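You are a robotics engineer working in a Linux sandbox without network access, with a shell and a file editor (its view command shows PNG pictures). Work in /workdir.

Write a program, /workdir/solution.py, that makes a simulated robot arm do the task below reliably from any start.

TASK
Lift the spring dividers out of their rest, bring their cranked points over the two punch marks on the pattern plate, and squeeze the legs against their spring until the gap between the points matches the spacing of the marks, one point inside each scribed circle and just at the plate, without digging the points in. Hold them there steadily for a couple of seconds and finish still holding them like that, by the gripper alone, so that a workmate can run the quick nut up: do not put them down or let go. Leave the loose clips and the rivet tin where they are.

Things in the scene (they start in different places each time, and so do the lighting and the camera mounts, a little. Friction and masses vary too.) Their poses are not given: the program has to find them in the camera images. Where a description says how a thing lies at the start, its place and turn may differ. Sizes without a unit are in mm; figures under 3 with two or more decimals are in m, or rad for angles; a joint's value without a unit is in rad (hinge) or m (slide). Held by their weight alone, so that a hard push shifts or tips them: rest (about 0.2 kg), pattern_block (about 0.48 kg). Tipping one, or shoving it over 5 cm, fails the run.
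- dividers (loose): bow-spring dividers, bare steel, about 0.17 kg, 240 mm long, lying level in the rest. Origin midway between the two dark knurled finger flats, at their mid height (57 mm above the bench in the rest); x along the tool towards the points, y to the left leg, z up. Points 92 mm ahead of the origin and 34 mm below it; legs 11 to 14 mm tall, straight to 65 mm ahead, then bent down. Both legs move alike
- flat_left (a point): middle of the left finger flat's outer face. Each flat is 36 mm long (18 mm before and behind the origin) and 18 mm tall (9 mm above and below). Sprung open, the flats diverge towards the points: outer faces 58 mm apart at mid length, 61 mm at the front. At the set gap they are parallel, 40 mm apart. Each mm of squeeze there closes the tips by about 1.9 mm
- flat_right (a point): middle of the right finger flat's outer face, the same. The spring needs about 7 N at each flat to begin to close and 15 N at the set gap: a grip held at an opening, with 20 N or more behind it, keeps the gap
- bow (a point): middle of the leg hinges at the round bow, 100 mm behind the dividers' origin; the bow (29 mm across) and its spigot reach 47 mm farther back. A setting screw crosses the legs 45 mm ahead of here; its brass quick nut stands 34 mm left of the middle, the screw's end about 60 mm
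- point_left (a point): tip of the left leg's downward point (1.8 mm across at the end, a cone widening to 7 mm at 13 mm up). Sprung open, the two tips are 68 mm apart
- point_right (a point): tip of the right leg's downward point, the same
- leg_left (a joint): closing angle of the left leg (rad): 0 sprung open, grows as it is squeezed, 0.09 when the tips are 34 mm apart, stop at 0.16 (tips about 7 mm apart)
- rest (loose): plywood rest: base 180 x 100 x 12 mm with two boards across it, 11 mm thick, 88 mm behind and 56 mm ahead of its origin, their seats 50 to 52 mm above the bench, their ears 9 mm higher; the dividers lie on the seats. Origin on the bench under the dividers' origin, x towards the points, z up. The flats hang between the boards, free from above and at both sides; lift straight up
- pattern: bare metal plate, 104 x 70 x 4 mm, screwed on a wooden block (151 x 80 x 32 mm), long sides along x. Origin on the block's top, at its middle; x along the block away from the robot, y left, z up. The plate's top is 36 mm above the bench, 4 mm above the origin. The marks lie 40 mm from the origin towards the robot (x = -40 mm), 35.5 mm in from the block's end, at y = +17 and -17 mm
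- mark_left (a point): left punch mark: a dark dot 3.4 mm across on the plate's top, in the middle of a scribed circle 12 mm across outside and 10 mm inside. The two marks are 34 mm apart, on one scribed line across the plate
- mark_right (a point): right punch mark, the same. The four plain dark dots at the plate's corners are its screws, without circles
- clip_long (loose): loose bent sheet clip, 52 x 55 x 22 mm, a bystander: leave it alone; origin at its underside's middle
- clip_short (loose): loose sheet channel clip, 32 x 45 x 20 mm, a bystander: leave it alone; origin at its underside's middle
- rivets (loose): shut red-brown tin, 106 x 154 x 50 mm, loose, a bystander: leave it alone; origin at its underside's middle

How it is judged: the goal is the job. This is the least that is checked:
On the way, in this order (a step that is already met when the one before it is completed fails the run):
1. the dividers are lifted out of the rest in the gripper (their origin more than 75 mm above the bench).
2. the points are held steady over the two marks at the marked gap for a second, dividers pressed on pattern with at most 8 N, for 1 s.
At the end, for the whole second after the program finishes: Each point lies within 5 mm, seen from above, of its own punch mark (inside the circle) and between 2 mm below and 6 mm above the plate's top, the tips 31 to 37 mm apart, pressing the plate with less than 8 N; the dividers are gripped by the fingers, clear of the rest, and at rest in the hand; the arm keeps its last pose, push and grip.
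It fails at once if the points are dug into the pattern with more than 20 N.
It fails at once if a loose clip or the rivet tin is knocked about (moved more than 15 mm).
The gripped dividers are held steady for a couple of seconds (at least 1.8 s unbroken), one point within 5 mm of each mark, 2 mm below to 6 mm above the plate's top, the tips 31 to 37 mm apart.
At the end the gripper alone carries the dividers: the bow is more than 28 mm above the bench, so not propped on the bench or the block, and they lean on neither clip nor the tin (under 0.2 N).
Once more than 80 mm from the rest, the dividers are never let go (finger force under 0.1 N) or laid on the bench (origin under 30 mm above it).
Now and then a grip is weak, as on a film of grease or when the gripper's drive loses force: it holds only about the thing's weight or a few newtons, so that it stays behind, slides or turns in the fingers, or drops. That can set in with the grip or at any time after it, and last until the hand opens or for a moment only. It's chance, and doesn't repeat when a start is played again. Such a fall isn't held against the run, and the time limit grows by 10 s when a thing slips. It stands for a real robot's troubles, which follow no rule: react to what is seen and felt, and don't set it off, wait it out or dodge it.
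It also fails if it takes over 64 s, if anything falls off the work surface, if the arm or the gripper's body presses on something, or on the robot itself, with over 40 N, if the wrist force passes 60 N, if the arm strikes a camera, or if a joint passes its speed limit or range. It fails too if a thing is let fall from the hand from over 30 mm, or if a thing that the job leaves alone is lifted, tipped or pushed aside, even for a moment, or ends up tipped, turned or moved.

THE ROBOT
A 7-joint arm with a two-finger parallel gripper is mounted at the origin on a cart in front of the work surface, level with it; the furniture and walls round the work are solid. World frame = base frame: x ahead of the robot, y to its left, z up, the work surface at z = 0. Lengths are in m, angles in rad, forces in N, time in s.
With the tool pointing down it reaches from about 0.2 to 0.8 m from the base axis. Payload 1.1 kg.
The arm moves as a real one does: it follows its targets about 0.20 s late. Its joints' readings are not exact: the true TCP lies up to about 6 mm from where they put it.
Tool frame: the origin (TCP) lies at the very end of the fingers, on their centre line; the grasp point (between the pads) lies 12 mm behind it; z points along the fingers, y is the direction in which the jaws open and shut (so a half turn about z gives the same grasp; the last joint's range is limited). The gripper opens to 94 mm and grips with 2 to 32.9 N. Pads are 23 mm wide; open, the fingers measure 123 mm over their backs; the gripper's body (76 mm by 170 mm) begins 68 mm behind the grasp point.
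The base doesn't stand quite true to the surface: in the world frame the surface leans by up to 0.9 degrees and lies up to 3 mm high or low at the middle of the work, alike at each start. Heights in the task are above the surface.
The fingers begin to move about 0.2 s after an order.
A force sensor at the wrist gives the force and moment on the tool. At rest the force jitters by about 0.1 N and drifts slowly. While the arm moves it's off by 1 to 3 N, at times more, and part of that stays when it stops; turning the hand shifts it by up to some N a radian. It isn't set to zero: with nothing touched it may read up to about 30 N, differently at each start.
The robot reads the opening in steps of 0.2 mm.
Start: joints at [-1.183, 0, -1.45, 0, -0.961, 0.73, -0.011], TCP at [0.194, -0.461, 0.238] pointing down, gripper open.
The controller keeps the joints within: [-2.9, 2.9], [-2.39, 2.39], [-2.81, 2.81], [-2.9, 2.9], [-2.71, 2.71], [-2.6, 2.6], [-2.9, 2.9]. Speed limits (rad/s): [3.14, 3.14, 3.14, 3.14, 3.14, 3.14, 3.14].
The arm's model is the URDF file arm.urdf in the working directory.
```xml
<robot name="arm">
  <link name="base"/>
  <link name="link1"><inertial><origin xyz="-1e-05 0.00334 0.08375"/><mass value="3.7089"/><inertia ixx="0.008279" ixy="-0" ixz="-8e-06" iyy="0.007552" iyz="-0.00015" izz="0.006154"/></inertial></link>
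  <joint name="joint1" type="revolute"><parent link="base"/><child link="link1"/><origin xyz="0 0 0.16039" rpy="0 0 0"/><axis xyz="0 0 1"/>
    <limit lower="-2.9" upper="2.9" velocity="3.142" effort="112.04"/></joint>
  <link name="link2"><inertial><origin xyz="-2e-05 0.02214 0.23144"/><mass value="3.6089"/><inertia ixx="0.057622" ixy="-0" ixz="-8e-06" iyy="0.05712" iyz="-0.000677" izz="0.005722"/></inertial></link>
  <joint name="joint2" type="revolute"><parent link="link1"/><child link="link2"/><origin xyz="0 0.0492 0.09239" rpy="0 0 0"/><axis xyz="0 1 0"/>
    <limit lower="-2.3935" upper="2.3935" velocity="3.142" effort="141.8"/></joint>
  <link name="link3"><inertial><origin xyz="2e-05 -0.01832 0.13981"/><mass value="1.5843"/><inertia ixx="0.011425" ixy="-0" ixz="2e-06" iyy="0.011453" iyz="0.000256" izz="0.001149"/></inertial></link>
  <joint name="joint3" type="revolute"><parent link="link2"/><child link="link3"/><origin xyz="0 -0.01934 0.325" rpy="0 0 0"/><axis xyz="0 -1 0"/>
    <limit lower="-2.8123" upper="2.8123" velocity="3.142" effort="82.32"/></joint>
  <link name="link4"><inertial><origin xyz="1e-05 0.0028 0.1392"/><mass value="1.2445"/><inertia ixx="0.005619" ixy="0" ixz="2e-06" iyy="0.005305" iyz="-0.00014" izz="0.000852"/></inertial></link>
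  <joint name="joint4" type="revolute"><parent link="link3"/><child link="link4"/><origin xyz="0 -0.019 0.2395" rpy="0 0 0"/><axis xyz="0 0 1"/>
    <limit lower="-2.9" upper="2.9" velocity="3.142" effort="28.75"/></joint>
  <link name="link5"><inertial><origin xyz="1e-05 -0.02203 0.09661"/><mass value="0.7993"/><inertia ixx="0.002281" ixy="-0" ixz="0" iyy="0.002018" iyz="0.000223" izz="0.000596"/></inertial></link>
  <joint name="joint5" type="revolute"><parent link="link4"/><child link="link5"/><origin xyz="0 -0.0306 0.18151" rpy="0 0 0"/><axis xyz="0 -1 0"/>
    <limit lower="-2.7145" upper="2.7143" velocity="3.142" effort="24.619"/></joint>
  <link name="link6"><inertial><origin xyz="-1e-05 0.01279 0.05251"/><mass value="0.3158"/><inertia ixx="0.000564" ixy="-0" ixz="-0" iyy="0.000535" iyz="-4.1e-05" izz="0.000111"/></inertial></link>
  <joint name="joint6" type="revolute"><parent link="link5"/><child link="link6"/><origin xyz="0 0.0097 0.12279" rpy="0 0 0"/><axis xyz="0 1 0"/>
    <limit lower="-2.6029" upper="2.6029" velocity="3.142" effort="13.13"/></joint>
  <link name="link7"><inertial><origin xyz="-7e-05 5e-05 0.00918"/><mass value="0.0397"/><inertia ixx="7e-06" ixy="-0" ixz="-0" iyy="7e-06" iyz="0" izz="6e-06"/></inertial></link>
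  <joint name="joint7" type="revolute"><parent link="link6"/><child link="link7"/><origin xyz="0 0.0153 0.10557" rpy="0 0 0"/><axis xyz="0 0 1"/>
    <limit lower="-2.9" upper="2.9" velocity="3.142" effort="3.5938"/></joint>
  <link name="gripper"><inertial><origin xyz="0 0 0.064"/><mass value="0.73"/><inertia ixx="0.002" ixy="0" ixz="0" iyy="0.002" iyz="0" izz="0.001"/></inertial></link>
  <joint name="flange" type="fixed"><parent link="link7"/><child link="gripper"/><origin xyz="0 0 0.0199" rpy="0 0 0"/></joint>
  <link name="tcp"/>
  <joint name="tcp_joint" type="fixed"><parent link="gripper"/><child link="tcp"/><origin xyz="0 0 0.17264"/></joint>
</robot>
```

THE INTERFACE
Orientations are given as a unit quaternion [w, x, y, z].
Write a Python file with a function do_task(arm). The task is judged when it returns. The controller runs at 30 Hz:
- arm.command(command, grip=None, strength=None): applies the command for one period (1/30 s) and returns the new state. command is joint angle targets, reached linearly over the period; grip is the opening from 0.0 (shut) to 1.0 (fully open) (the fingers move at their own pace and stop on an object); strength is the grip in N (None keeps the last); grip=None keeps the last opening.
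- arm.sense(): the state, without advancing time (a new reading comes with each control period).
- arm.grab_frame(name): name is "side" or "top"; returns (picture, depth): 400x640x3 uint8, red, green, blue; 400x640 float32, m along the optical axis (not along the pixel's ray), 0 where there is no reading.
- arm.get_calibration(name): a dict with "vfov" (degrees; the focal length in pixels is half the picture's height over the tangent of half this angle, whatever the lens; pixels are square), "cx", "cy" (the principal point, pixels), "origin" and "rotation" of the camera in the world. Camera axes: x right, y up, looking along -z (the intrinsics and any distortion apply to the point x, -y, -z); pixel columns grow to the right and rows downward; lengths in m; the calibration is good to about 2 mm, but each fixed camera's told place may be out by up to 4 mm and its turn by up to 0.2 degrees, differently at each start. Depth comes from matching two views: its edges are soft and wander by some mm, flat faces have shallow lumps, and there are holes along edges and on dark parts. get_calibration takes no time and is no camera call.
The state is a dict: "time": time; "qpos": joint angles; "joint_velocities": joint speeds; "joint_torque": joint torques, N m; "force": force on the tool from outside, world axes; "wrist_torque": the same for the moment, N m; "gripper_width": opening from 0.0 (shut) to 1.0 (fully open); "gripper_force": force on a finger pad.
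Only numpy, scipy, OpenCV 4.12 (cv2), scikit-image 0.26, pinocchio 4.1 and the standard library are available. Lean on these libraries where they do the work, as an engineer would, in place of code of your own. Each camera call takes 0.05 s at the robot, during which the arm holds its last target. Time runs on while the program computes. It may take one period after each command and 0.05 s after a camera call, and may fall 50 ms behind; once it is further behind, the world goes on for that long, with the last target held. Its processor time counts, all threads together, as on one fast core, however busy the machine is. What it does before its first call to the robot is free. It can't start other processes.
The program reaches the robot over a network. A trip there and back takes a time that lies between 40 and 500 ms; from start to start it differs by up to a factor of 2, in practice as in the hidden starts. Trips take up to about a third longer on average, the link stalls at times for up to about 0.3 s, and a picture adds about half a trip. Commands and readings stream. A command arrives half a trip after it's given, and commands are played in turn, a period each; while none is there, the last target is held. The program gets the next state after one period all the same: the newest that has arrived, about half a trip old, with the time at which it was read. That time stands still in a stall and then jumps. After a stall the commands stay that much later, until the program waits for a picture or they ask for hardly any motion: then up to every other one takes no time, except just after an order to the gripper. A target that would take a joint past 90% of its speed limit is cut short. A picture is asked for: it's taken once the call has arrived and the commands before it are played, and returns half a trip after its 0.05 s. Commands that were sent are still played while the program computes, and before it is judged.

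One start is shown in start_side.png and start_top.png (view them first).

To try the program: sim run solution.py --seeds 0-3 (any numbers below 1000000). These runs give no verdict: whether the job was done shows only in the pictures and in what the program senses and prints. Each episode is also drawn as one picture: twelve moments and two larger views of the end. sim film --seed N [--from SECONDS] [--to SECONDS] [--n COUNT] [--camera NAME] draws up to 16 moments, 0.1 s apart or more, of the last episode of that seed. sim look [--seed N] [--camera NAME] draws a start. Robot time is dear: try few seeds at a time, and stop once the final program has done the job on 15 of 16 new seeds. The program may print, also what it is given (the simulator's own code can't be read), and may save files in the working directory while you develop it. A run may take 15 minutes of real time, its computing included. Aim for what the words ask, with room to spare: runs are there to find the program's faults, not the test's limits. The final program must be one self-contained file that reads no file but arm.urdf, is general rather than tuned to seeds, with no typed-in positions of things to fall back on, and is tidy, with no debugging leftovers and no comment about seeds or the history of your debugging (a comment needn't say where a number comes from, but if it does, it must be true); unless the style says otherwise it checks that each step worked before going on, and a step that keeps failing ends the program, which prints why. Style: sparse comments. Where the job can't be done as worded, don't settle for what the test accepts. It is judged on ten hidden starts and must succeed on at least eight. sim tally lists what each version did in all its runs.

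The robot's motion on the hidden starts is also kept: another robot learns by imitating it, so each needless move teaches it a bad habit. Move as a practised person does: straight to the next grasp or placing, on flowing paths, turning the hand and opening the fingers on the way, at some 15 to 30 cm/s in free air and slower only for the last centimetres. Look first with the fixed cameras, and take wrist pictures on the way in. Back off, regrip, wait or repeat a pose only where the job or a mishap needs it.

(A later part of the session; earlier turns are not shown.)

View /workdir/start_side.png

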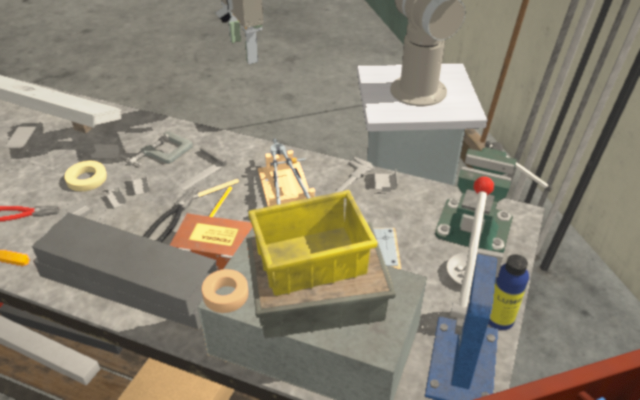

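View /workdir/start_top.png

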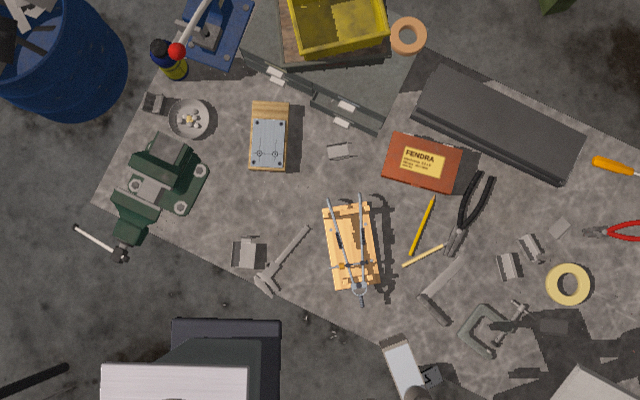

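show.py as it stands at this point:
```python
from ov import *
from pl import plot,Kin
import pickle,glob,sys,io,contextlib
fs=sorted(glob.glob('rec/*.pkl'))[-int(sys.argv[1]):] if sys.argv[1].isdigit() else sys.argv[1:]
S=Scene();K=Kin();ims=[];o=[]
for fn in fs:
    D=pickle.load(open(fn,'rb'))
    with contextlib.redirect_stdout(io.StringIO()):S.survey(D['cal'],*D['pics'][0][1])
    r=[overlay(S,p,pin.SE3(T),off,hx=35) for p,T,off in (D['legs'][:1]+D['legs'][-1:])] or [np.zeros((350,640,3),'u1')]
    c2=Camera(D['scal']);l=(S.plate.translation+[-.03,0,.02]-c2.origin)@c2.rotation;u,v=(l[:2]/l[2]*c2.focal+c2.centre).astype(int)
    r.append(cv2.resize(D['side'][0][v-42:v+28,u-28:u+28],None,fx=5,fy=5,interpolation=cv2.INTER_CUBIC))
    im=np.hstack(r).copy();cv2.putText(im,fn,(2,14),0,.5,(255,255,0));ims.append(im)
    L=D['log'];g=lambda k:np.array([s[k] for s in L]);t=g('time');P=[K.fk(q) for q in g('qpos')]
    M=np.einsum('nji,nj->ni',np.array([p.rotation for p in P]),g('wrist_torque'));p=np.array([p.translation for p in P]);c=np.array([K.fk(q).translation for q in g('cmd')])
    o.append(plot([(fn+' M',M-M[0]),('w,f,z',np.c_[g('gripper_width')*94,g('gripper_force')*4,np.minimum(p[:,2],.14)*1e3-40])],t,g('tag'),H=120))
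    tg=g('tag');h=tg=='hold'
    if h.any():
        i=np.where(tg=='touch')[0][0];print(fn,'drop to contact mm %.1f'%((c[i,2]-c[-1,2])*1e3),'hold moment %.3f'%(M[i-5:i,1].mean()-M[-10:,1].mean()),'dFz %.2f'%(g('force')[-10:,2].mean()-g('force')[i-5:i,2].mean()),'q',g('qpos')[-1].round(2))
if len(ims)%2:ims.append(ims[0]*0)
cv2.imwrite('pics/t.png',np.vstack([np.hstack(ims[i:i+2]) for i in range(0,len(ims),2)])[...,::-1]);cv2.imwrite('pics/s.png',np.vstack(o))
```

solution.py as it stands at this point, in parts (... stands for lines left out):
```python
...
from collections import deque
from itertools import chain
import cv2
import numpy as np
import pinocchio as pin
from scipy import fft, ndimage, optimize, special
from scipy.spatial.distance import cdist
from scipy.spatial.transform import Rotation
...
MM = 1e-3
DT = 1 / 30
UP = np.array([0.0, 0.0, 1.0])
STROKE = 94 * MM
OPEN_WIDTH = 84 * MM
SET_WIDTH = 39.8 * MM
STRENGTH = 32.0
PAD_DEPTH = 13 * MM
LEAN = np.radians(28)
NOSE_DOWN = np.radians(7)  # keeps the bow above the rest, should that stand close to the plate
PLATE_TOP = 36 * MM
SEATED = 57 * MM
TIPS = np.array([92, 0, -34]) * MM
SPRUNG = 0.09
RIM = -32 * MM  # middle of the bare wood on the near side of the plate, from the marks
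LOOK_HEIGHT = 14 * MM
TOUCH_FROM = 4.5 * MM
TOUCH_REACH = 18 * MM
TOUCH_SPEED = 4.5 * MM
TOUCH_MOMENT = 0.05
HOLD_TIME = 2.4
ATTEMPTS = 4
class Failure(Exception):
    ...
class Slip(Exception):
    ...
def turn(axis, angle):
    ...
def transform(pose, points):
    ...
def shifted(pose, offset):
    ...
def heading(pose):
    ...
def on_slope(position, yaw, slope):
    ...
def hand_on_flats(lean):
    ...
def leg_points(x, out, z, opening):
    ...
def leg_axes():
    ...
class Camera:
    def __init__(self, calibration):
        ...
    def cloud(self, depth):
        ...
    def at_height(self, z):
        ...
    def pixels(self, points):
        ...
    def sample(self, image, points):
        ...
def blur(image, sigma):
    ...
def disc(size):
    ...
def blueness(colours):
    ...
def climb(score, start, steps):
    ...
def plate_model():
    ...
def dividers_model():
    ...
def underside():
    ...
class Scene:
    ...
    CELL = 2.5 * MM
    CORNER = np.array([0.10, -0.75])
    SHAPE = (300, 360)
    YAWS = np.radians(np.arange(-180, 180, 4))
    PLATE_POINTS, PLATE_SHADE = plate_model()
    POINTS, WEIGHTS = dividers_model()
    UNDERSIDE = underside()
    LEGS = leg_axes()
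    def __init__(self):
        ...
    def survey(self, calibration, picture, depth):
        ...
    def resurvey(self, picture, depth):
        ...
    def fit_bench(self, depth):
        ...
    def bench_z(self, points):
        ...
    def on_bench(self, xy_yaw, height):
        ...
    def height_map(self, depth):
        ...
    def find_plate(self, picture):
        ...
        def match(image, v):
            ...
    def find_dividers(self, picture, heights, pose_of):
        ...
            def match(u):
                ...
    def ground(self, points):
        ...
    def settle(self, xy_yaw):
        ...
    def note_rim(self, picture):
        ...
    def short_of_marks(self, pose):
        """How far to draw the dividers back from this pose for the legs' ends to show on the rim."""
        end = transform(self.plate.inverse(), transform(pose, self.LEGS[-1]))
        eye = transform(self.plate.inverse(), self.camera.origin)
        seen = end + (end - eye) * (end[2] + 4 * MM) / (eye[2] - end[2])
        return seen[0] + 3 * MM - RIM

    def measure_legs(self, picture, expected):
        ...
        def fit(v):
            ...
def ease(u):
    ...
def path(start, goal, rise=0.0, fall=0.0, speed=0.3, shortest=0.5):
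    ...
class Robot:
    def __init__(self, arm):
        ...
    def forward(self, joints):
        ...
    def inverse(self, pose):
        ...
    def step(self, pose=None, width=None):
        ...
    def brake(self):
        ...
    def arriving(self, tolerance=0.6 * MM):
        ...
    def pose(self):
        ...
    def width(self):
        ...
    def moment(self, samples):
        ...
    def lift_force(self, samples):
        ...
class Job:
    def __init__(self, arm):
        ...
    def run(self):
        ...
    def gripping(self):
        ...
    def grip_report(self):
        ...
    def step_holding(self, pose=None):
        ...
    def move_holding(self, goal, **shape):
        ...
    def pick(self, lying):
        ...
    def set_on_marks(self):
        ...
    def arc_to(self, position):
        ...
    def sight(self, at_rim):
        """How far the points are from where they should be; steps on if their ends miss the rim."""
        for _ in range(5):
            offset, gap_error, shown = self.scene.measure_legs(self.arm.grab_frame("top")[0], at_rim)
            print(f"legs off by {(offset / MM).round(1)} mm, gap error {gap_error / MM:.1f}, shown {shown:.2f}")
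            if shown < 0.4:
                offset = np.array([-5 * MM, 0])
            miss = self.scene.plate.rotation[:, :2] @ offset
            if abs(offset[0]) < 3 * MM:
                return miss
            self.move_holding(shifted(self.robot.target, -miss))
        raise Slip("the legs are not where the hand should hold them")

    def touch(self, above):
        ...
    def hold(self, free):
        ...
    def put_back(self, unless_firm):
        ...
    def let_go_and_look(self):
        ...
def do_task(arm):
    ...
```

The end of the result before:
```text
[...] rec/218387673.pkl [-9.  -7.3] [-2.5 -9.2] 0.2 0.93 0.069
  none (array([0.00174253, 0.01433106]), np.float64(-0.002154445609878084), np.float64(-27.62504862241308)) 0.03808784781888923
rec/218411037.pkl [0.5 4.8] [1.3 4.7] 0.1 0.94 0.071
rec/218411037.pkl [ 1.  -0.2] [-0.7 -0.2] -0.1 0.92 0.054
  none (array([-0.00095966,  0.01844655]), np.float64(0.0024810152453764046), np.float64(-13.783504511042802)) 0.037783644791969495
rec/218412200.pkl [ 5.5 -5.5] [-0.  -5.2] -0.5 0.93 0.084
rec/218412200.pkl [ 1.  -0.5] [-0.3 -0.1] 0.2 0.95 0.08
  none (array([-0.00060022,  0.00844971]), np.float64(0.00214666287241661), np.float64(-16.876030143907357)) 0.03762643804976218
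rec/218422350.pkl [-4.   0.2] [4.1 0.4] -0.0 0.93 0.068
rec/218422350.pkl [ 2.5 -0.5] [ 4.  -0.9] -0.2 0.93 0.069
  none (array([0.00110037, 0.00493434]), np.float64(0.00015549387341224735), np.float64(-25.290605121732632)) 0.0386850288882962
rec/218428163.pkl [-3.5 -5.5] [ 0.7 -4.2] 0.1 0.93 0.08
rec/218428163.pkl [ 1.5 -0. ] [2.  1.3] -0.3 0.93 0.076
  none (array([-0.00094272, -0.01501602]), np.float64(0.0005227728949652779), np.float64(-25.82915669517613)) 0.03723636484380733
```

```bash
cd /workdir; mkdir -p old; mv rec/* old/; python3 - <<'E'
s=open('show.py').read()
s=s.replace("r=[overlay(S,p,pin.SE3(T),off,hx=35)","r=[overlay(S,p,pin.SE3(T),S.plate.rotation[:,:2]@(off[0]*[abs((T[:3,3]+T[:3,:3]@TIPS-S.plate.translation)[0])>.01,1]),hx=35)")
s=s.replace("S=Scene();","import v1;S1=v1.Scene();S=Scene();")
s=s.replace("    c2=Camera","""    with contextlib.redirect_stdout(io.StringIO()):
        S1.survey(D['cal'],*D['pics'][0][1]);o1=S1.leg_offset(D['top'][0],pin.SE3(D['legs'][-1][1])) if D['legs'] else None
    if o1 is not None:print('cross-check',(o1@S.plate.rotation/MM).round(1)[:2],end=' ')
    c2=Camera""")
s=s.replace("i=np.where(tg=='touch')[0][0];","i=np.where((tg[1:]=='touch')&(tg[:-1]!='touch'))[0][-1];")
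open('show.py','w').write(s)
E
cat solution.py harness.py > dev.py; sim run dev.py --seeds 14,20,22,23,25,26 | grep -v drawn; python3 show.py 6
```

View /workdir/pics/t.png

View /workdir/pics/s.png

```text
seed 14: ran (14.87 s, 0.28 s of it while the program computed)
  peaks (forces smoothed over 0.04 s; joint_speed as a share of its limit): {'wrist_N': 2.56, 'joint_speed': 0.51}
  printed:
    dividers at [ 0.421 -0.389  0.109], match 0.60
    legs off by [2.  2.7] mm, gap error 0.7, shown 0.95
    holding the points on the marks (40.1 mm, 15.0 N); seen -0.3 mm to the left, gap 33.7 mm
    end 12.9167
    rec/218800223.pkl
seed 20: ran (14.14 s, 0.24 s of it while the program computed)
  peaks (forces smoothed over 0.04 s; joint_speed as a share of its limit): {'wrist_N': 2.64, 'joint_speed': 0.45}
  printed:
    dividers at [ 0.471 -0.399 -0.078], match 0.70
    legs off by [-2.9 -9. ] mm, gap error 0.5, shown 0.46
    holding the points on the marks (40.1 mm, 15.0 N); seen 0.9 mm to the left, gap 33.9 mm
    end 12.3333
    rec/218796367.pkl
seed 22: ran (16.72 s, 0.23 s of it while the program computed)
  peaks (forces smoothed over 0.04 s; joint_speed as a share of its limit): {'wrist_N': 2.7, 'joint_speed': 0.49}
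  printed:
    dividers at [ 0.525 -0.338  0.351], match 0.63
    legs off by [ 4.  -2.1] mm, gap error 1.2, shown 0.91
    legs off by [-1.2  0.1] mm, gap error 1.0, shown 0.92
    holding the points on the marks (40.1 mm, 15.0 N); seen -0.6 mm to the left, gap 34.0 mm
    end 14.7833
    rec/218805380.pkl
seed 23: ran (13.86 s, 0.28 s of it while the program computed)
  peaks (forces smoothed over 0.04 s; joint_speed as a share of its limit): {'wrist_N': 2.72, 'joint_speed': 0.55}
  printed:
    dividers at [ 0.426 -0.383  0.063], match 0.64
    legs off by [ 1.5 -3. ] mm, gap error 0.6, shown 0.94
    holding the points on the marks (40.1 mm, 14.6 N); seen -0.4 mm to the left, gap 33.7 mm
    end 12.1583
    rec/218795285.pkl
seed 25: ran (13.71 s, 0.15 s of it while the program computed)
  peaks (forces smoothed over 0.04 s; joint_speed as a share of its limit): {'wrist_N': 2.61, 'joint_speed': 0.48}
  printed:
    dividers at [ 0.423 -0.376 -0.105], match 0.63
    legs off by [-2.6 -5. ] mm, gap error -0.4, shown 0.64
    holding the points on the marks (40.1 mm, 14.9 N); seen -0.4 mm to the left, gap 33.7 mm
    end 11.9917
    rec/218832800.pkl
seed 26: ran (13.35 s, 0.09 s of it while the program computed)
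  peaks (forces smoothed over 0.04 s; joint_speed as a share of its limit): {'wrist_N': 2.89, 'joint_speed': 0.29}
  printed:
    dividers at [ 0.408 -0.358 -0.512], match 0.59
    legs off by [-2.9 -0.3] mm, gap error 1.5, shown 0.77
    holding the points on the marks (40.1 mm, 14.6 N); seen 0.5 mm to the left, gap 33.7 mm
    end 11.525
    rec/218834924.pkl
6 run
cross-check [6.  6.8] rec/218795285.pkl drop to contact mm 17.3 hold moment 0.289 dFz 1.70 q [-0.55 -0.14 -2.01  0.13 -0.76  0.17 -0.36]
cross-check [4.  0.2] rec/218796367.pkl drop to contact mm 16.8 hold moment 0.201 dFz 1.38 q [-0.56 -0.27 -2.08  0.19 -0.83  0.18 -0.53]
cross-check [-0.5 -1.5] rec/218800223.pkl drop to contact mm 17.2 hold moment 0.393 dFz 2.48 q [-0.5  -0.04 -1.92  0.25 -0.75  0.22 -0.74]
cross-check [ 0.5 -0.2] rec/218805380.pkl drop to contact mm 17.4 hold moment 0.352 dFz 2.69 q [-0.38 -0.01 -1.9   0.18 -0.72  0.2  -0.48]
cross-check [ 5.5 -0.3] rec/218832800.pkl drop to contact mm 16.8 hold moment 0.195 dFz 1.67 q [-0.47 -0.36 -2.16  0.14 -0.86  0.15 -0.41]
cross-check [1. 0.] rec/218834924.pkl drop to contact mm 16.9 hold moment 0.328 dFz 2.32 q [-0.59 -0.05 -1.92  0.26 -0.74  0.24 -0.75]
```

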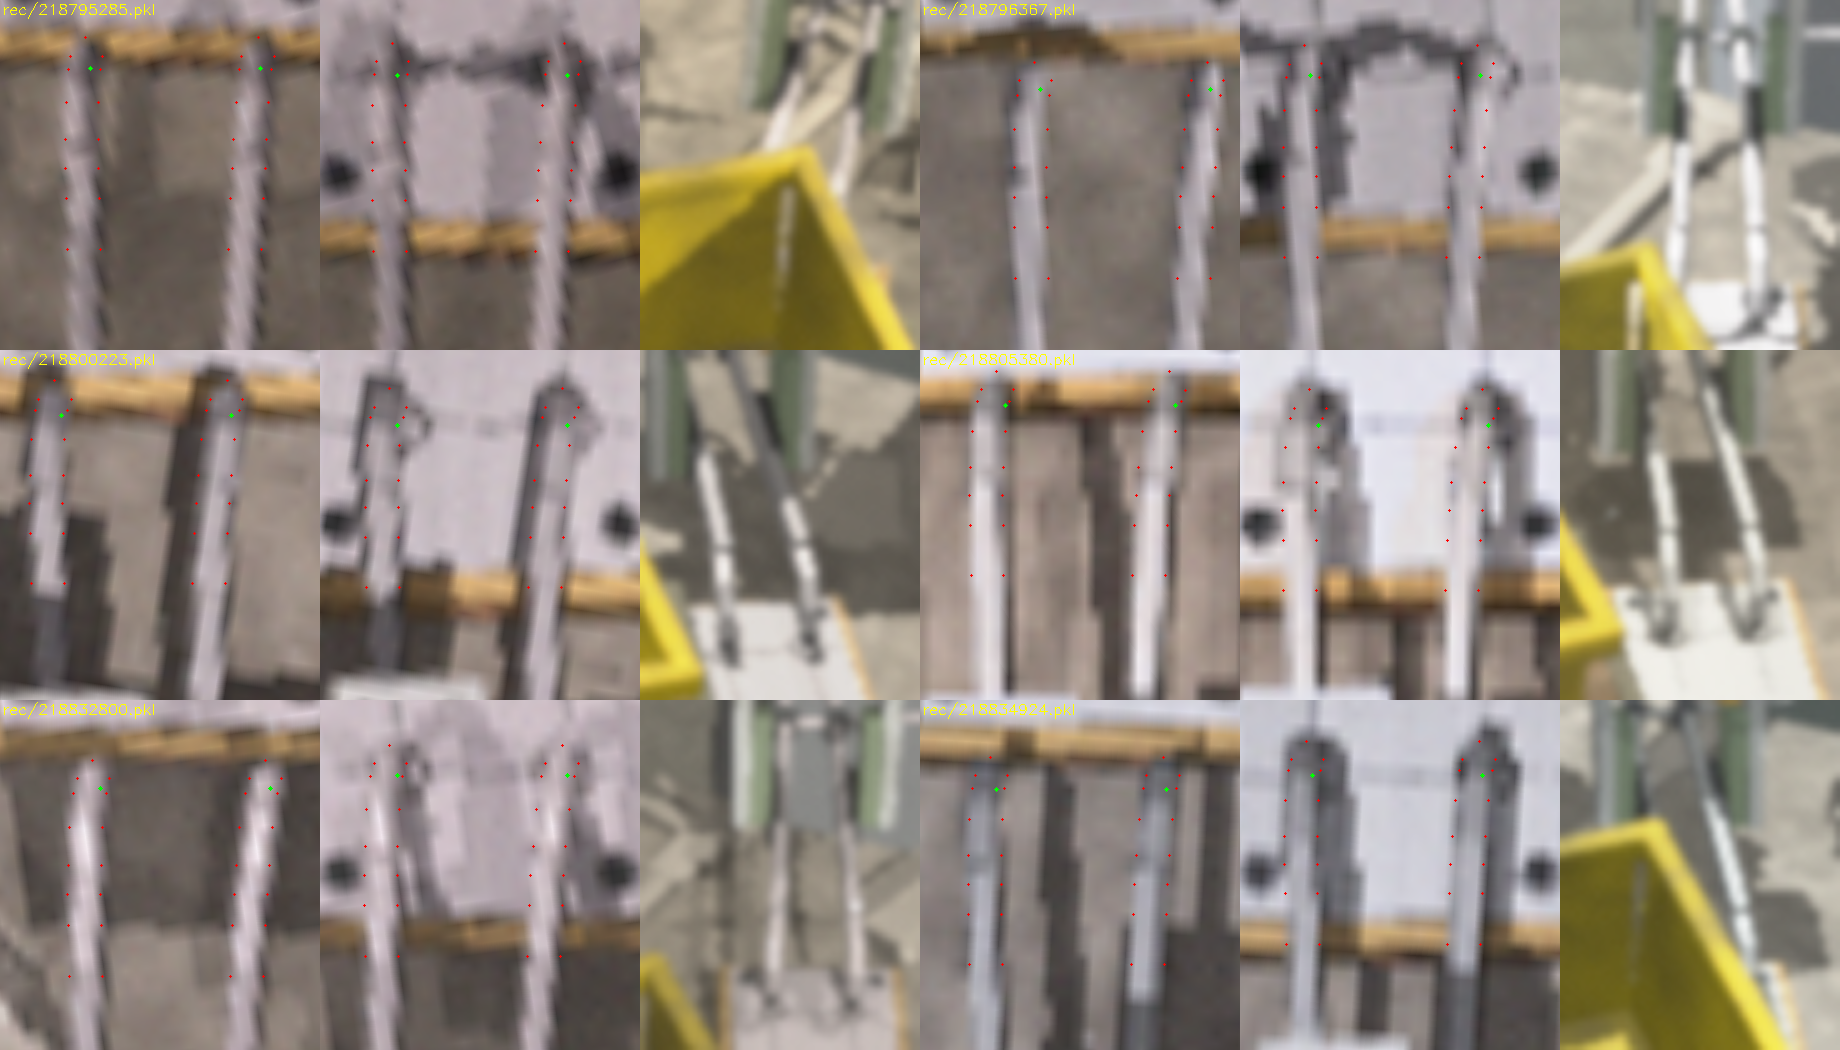

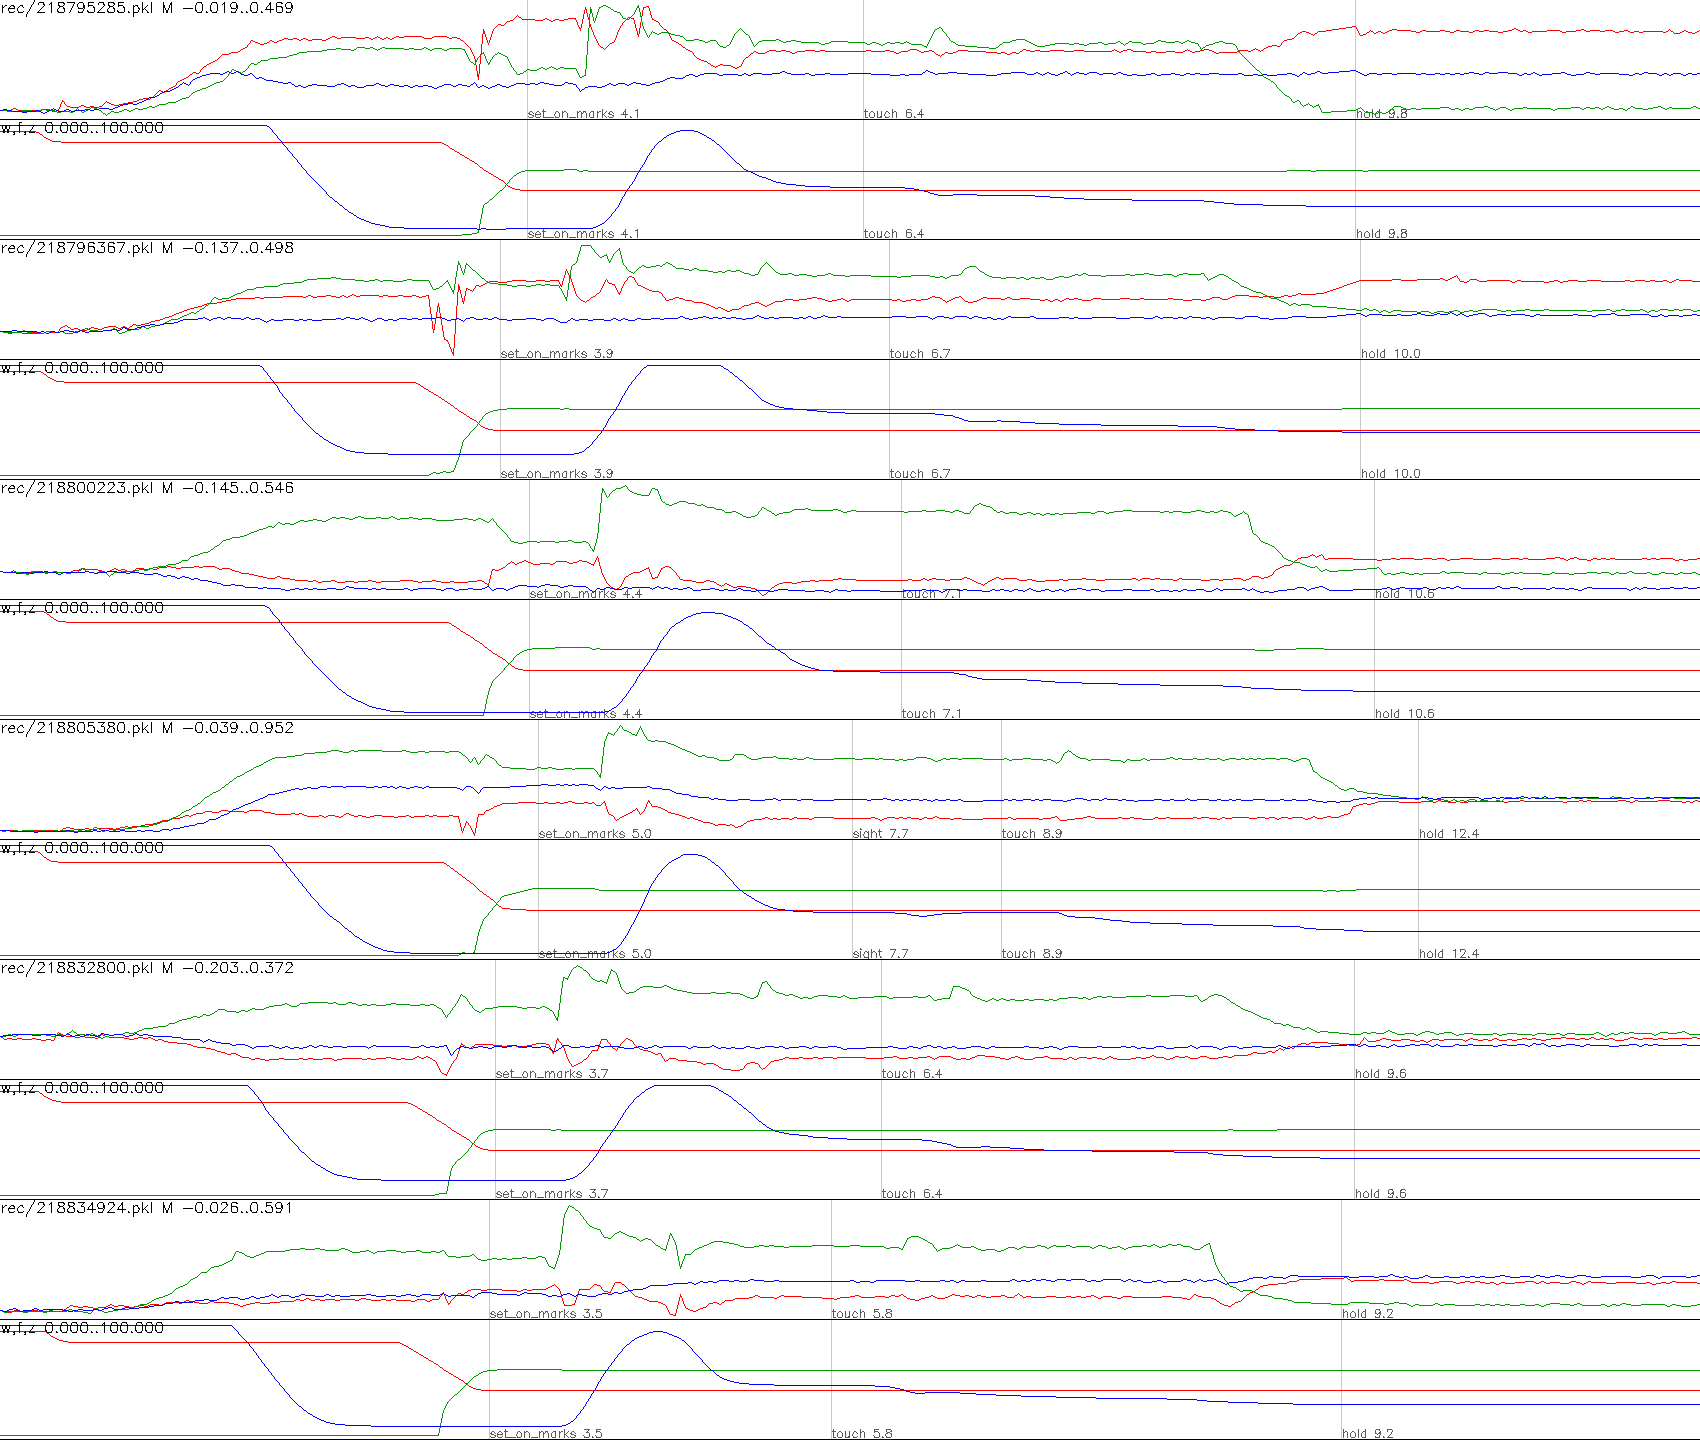

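```bash
cd /workdir; mv rec/* old/; python3 - <<'E'
s=open('solution.py').read()
s=s.replace("return seen[0] + 3 * MM - RIM","return seen[0] + 2 * MM - RIM").replace("if abs(offset[0]) < 3 * MM:","if abs(offset[0]) < 3.6 * MM:")
open('solution.py','w').write(s)
E
cat > mk.py <<'E'
import sys
kind,tag,n=sys.argv[1:4]
open('dev_f.py','w').write(open('solution.py').read()+open('harness.py').read()+f'''
_f=dict(n=0,on=0,done=False)
def FAULT(s,tag,grip,strength):
    if tag=="{tag}": _f['n']+=1
    if _f['done'] or _f['n']<{n}: return grip,strength
    _f['on']+=1;kind="{kind}"
    if kind=='weak':
        if grip is not None and grip>.7:_f['done']=True;return grip,strength
        return grip,4.
    if kind=='blip':
        if _f['on']>12:_f['done']=True
        return grip,(strength if _f['done'] else 2.)
    if kind=='drop':
        if _f['on']>12:_f['done']=True;return (grip or SET_WIDTH/STROKE),strength
        return 66/94,strength
''')
E
i=30; for a in "weak set_on_marks 25" "blip set_on_marks 25" "drop set_on_marks 33" "drop hold 20" "drop set_on_marks 8"; do python3 mk.py $a; echo "== $a"; sim run dev_f.py --seeds $i; i=$((i+1)); done; python3 show.py 5
```

View /workdir/pics/s.png

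```text
== weak set_on_marks 25
seed 30: stopped at 64.00 s: out of time (64.0 s, 0.32 s of it while the program computed)
  peaks (forces smoothed over 0.04 s; joint_speed as a share of its limit): {'wrist_N': 7.15, 'joint_speed': 0.44}
  printed:
    dividers at [ 0.458 -0.379 -0.481], match 0.63
    4.8 s: the grip gave way (60.0 mm, 4.0 N)
    dividers at [ 0.456 -0.381 -0.516], match 0.58
    legs off by [-1.4 -9.8] mm, gap error 0.1, shown 0.80
    22.3 s: the points were not felt on the plate
    dividers at [ 0.451 -0.383 -0.534], match 0.58
    legs off by [ -3.8 -12.4] mm, gap error -1.0, shown 0.57
    legs off by [0.7 0.4] mm, gap error -1.4, shown 0.77
    41.7 s: the points were not felt on the plate
    dividers at [ 0.451 -0.383 -0.561], match 0.59
    legs off by [0.  1.3] mm, gap error -1.0, shown 0.89
    legs off by [0.  1.4] mm, gap error -1.1, shown 0.90
seed 30 drawn, picture: /workdir/pics/film_26_30.png
1 run
== blip set_on_marks 25
seed 31: ran (15.54 s, 0.23 s of it while the program computed)
  peaks (forces smoothed over 0.04 s; joint_speed as a share of its limit): {'wrist_N': 3.66, 'joint_speed': 0.55}
  printed:
    dividers at [ 0.404 -0.37   0.005], match 0.56
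    4.9 s: the grip gave way (61.5 mm, 0.0 N)
    dividers at [ 0.41  -0.246  0.328], match 0.57
    stopped: the hand cannot reach the pose it needs
    end 13.7417
    rec/219082189.pkl
seed 31 drawn, picture: /workdir/pics/film_27_31.png
1 run
== drop set_on_marks 33
seed 32: ran (11.03 s, 0.22 s of it while the program computed)
  peaks (forces smoothed over 0.04 s; joint_speed as a share of its limit): {'wrist_N': 2.49, 'joint_speed': 0.5}
  printed:
    dividers at [ 0.428 -0.382  0.057], match 0.53
    5.5 s: the grip gave way (57.6 mm, 7.1 N)
    dividers at [ 0.7   -0.336 -2.154], match 0.15
    stopped: the dividers are not in view
    end 9.3333
    rec/219133011.pkl
seed 32 drawn, picture: /workdir/pics/film_28_32.png
1 run
== drop hold 20
seed 33: ran (16.91 s, 0.2 s of it while the program computed)
  peaks (forces smoothed over 0.04 s; joint_speed as a share of its limit): {'wrist_N': 2.53, 'joint_speed': 0.51}
  printed:
    dividers at [ 0.413 -0.385  0.099], match 0.57
    legs off by [ 1.4 -0.7] mm, gap error 1.0, shown 0.91
    11.2 s: the grip gave way (60.2 mm, 5.6 N)
    dividers at [ 0.72  -0.36  -1.929], match 0.06
    stopped: the dividers are not in view
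    end 15.1167
    rec/219191948.pkl
seed 33 drawn, picture: /workdir/pics/film_29_33.png
1 run
== drop set_on_marks 8
seed 34: ran (21.99 s, 0.28 s of it while the program computed)
  peaks (forces smoothed over 0.04 s; joint_speed as a share of its limit): {'wrist_N': 2.61, 'joint_speed': 0.48}
  printed:
    dividers at [ 0.477 -0.383  0.08 ], match 0.61
    4.6 s: the grip gave way (61.1 mm, 0.0 N)
    dividers at [ 0.476 -0.386  0.068], match 0.60
    legs off by [-1.7 -7.7] mm, gap error 0.6, shown 0.86
    holding the points on the marks (40.1 mm, 15.0 N); seen 0.5 mm to the left, gap 34.0 mm
    end 20.3167
    rec/219240204.pkl
seed 34 drawn, picture: /workdir/pics/film_30_34.png
1 run
rec/219191948.pkl drop to contact mm -156.3 hold moment 0.314 dFz 1.27 q [-1.17 -0.   -1.45  0.   -0.99  0.7  -0.  ]
cross-check [ 1. -0.] rec/219240204.pkl drop to contact mm 16.2 hold moment 0.231 dFz 1.67 q [-0.42 -0.3  -2.13  0.18 -0.84  0.15 -0.52]
```

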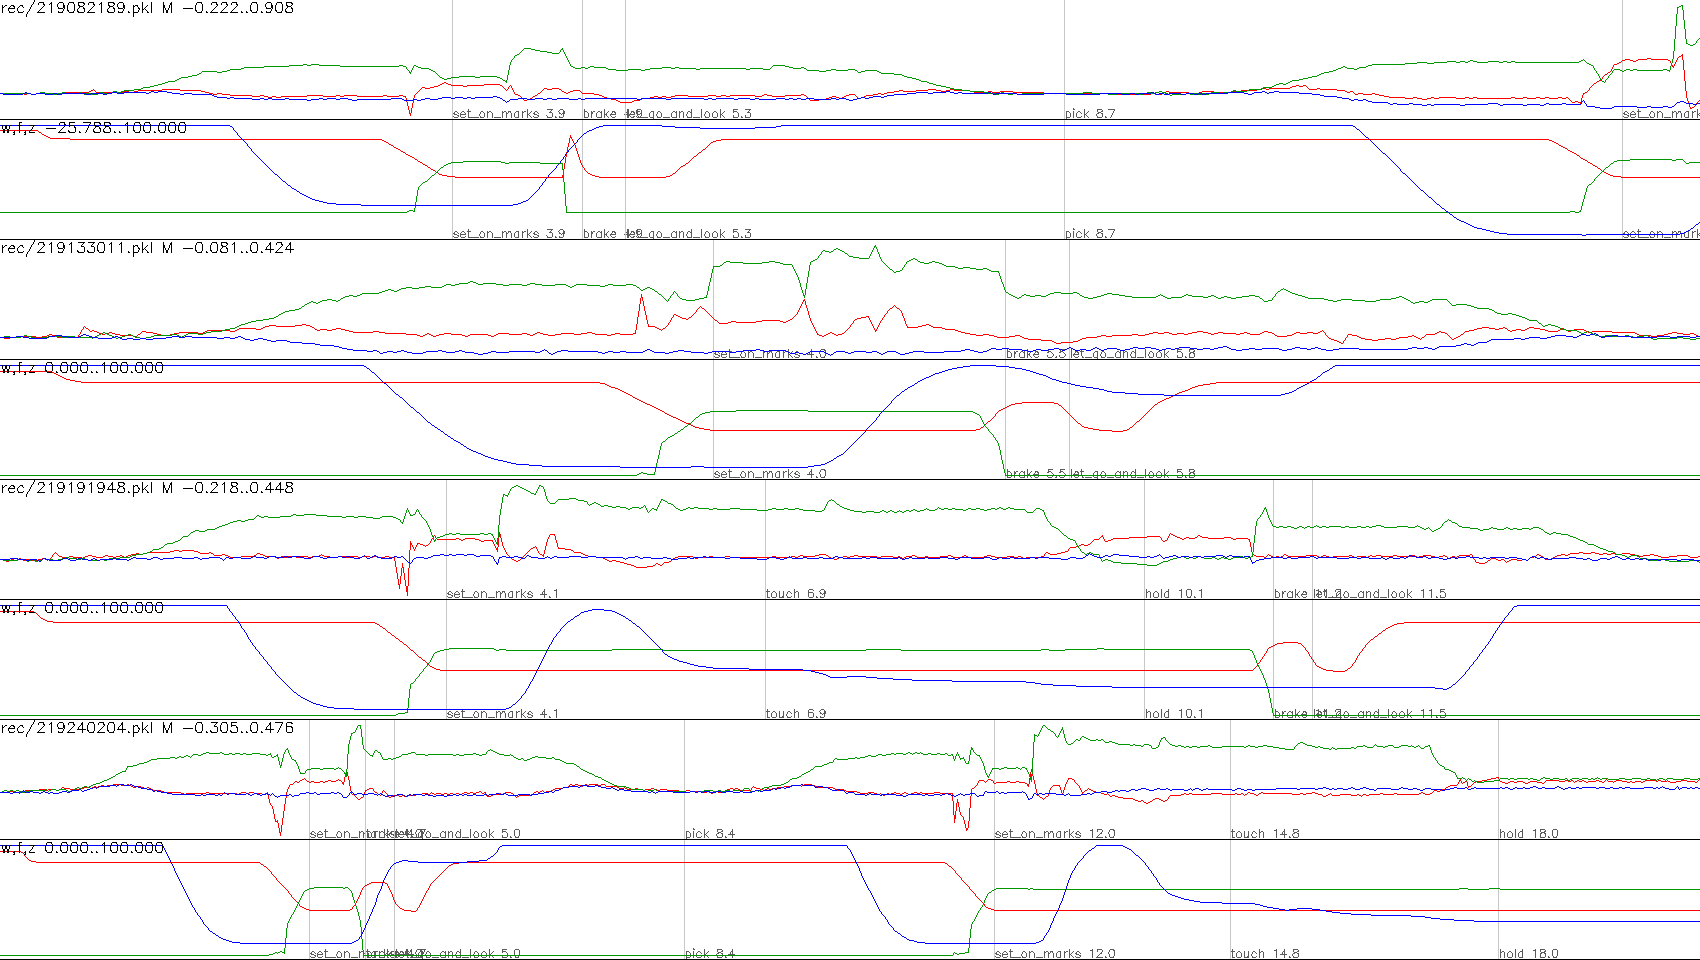

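View /workdir/pics/film_26_30.png

```bash
cd /workdir; python3 - <<'E'
import pickle,glob,cv2,numpy as np
r=[]
for f in sorted(glob.glob('rec/*.pkl'))[:3]:
    D=pickle.load(open(f,'rb'));r.append(np.hstack([cv2.resize(p[100:350,190:450],None,fx=2.4,fy=2.4,interpolation=cv2.INTER_CUBIC) for p in (D['pics'][0][1][0],D['pics'][-1][1][0],D['top'][0])]))
cv2.imwrite('pics/t.png',np.vstack(r)[...,::-1])
E
```

View /workdir/pics/t.png

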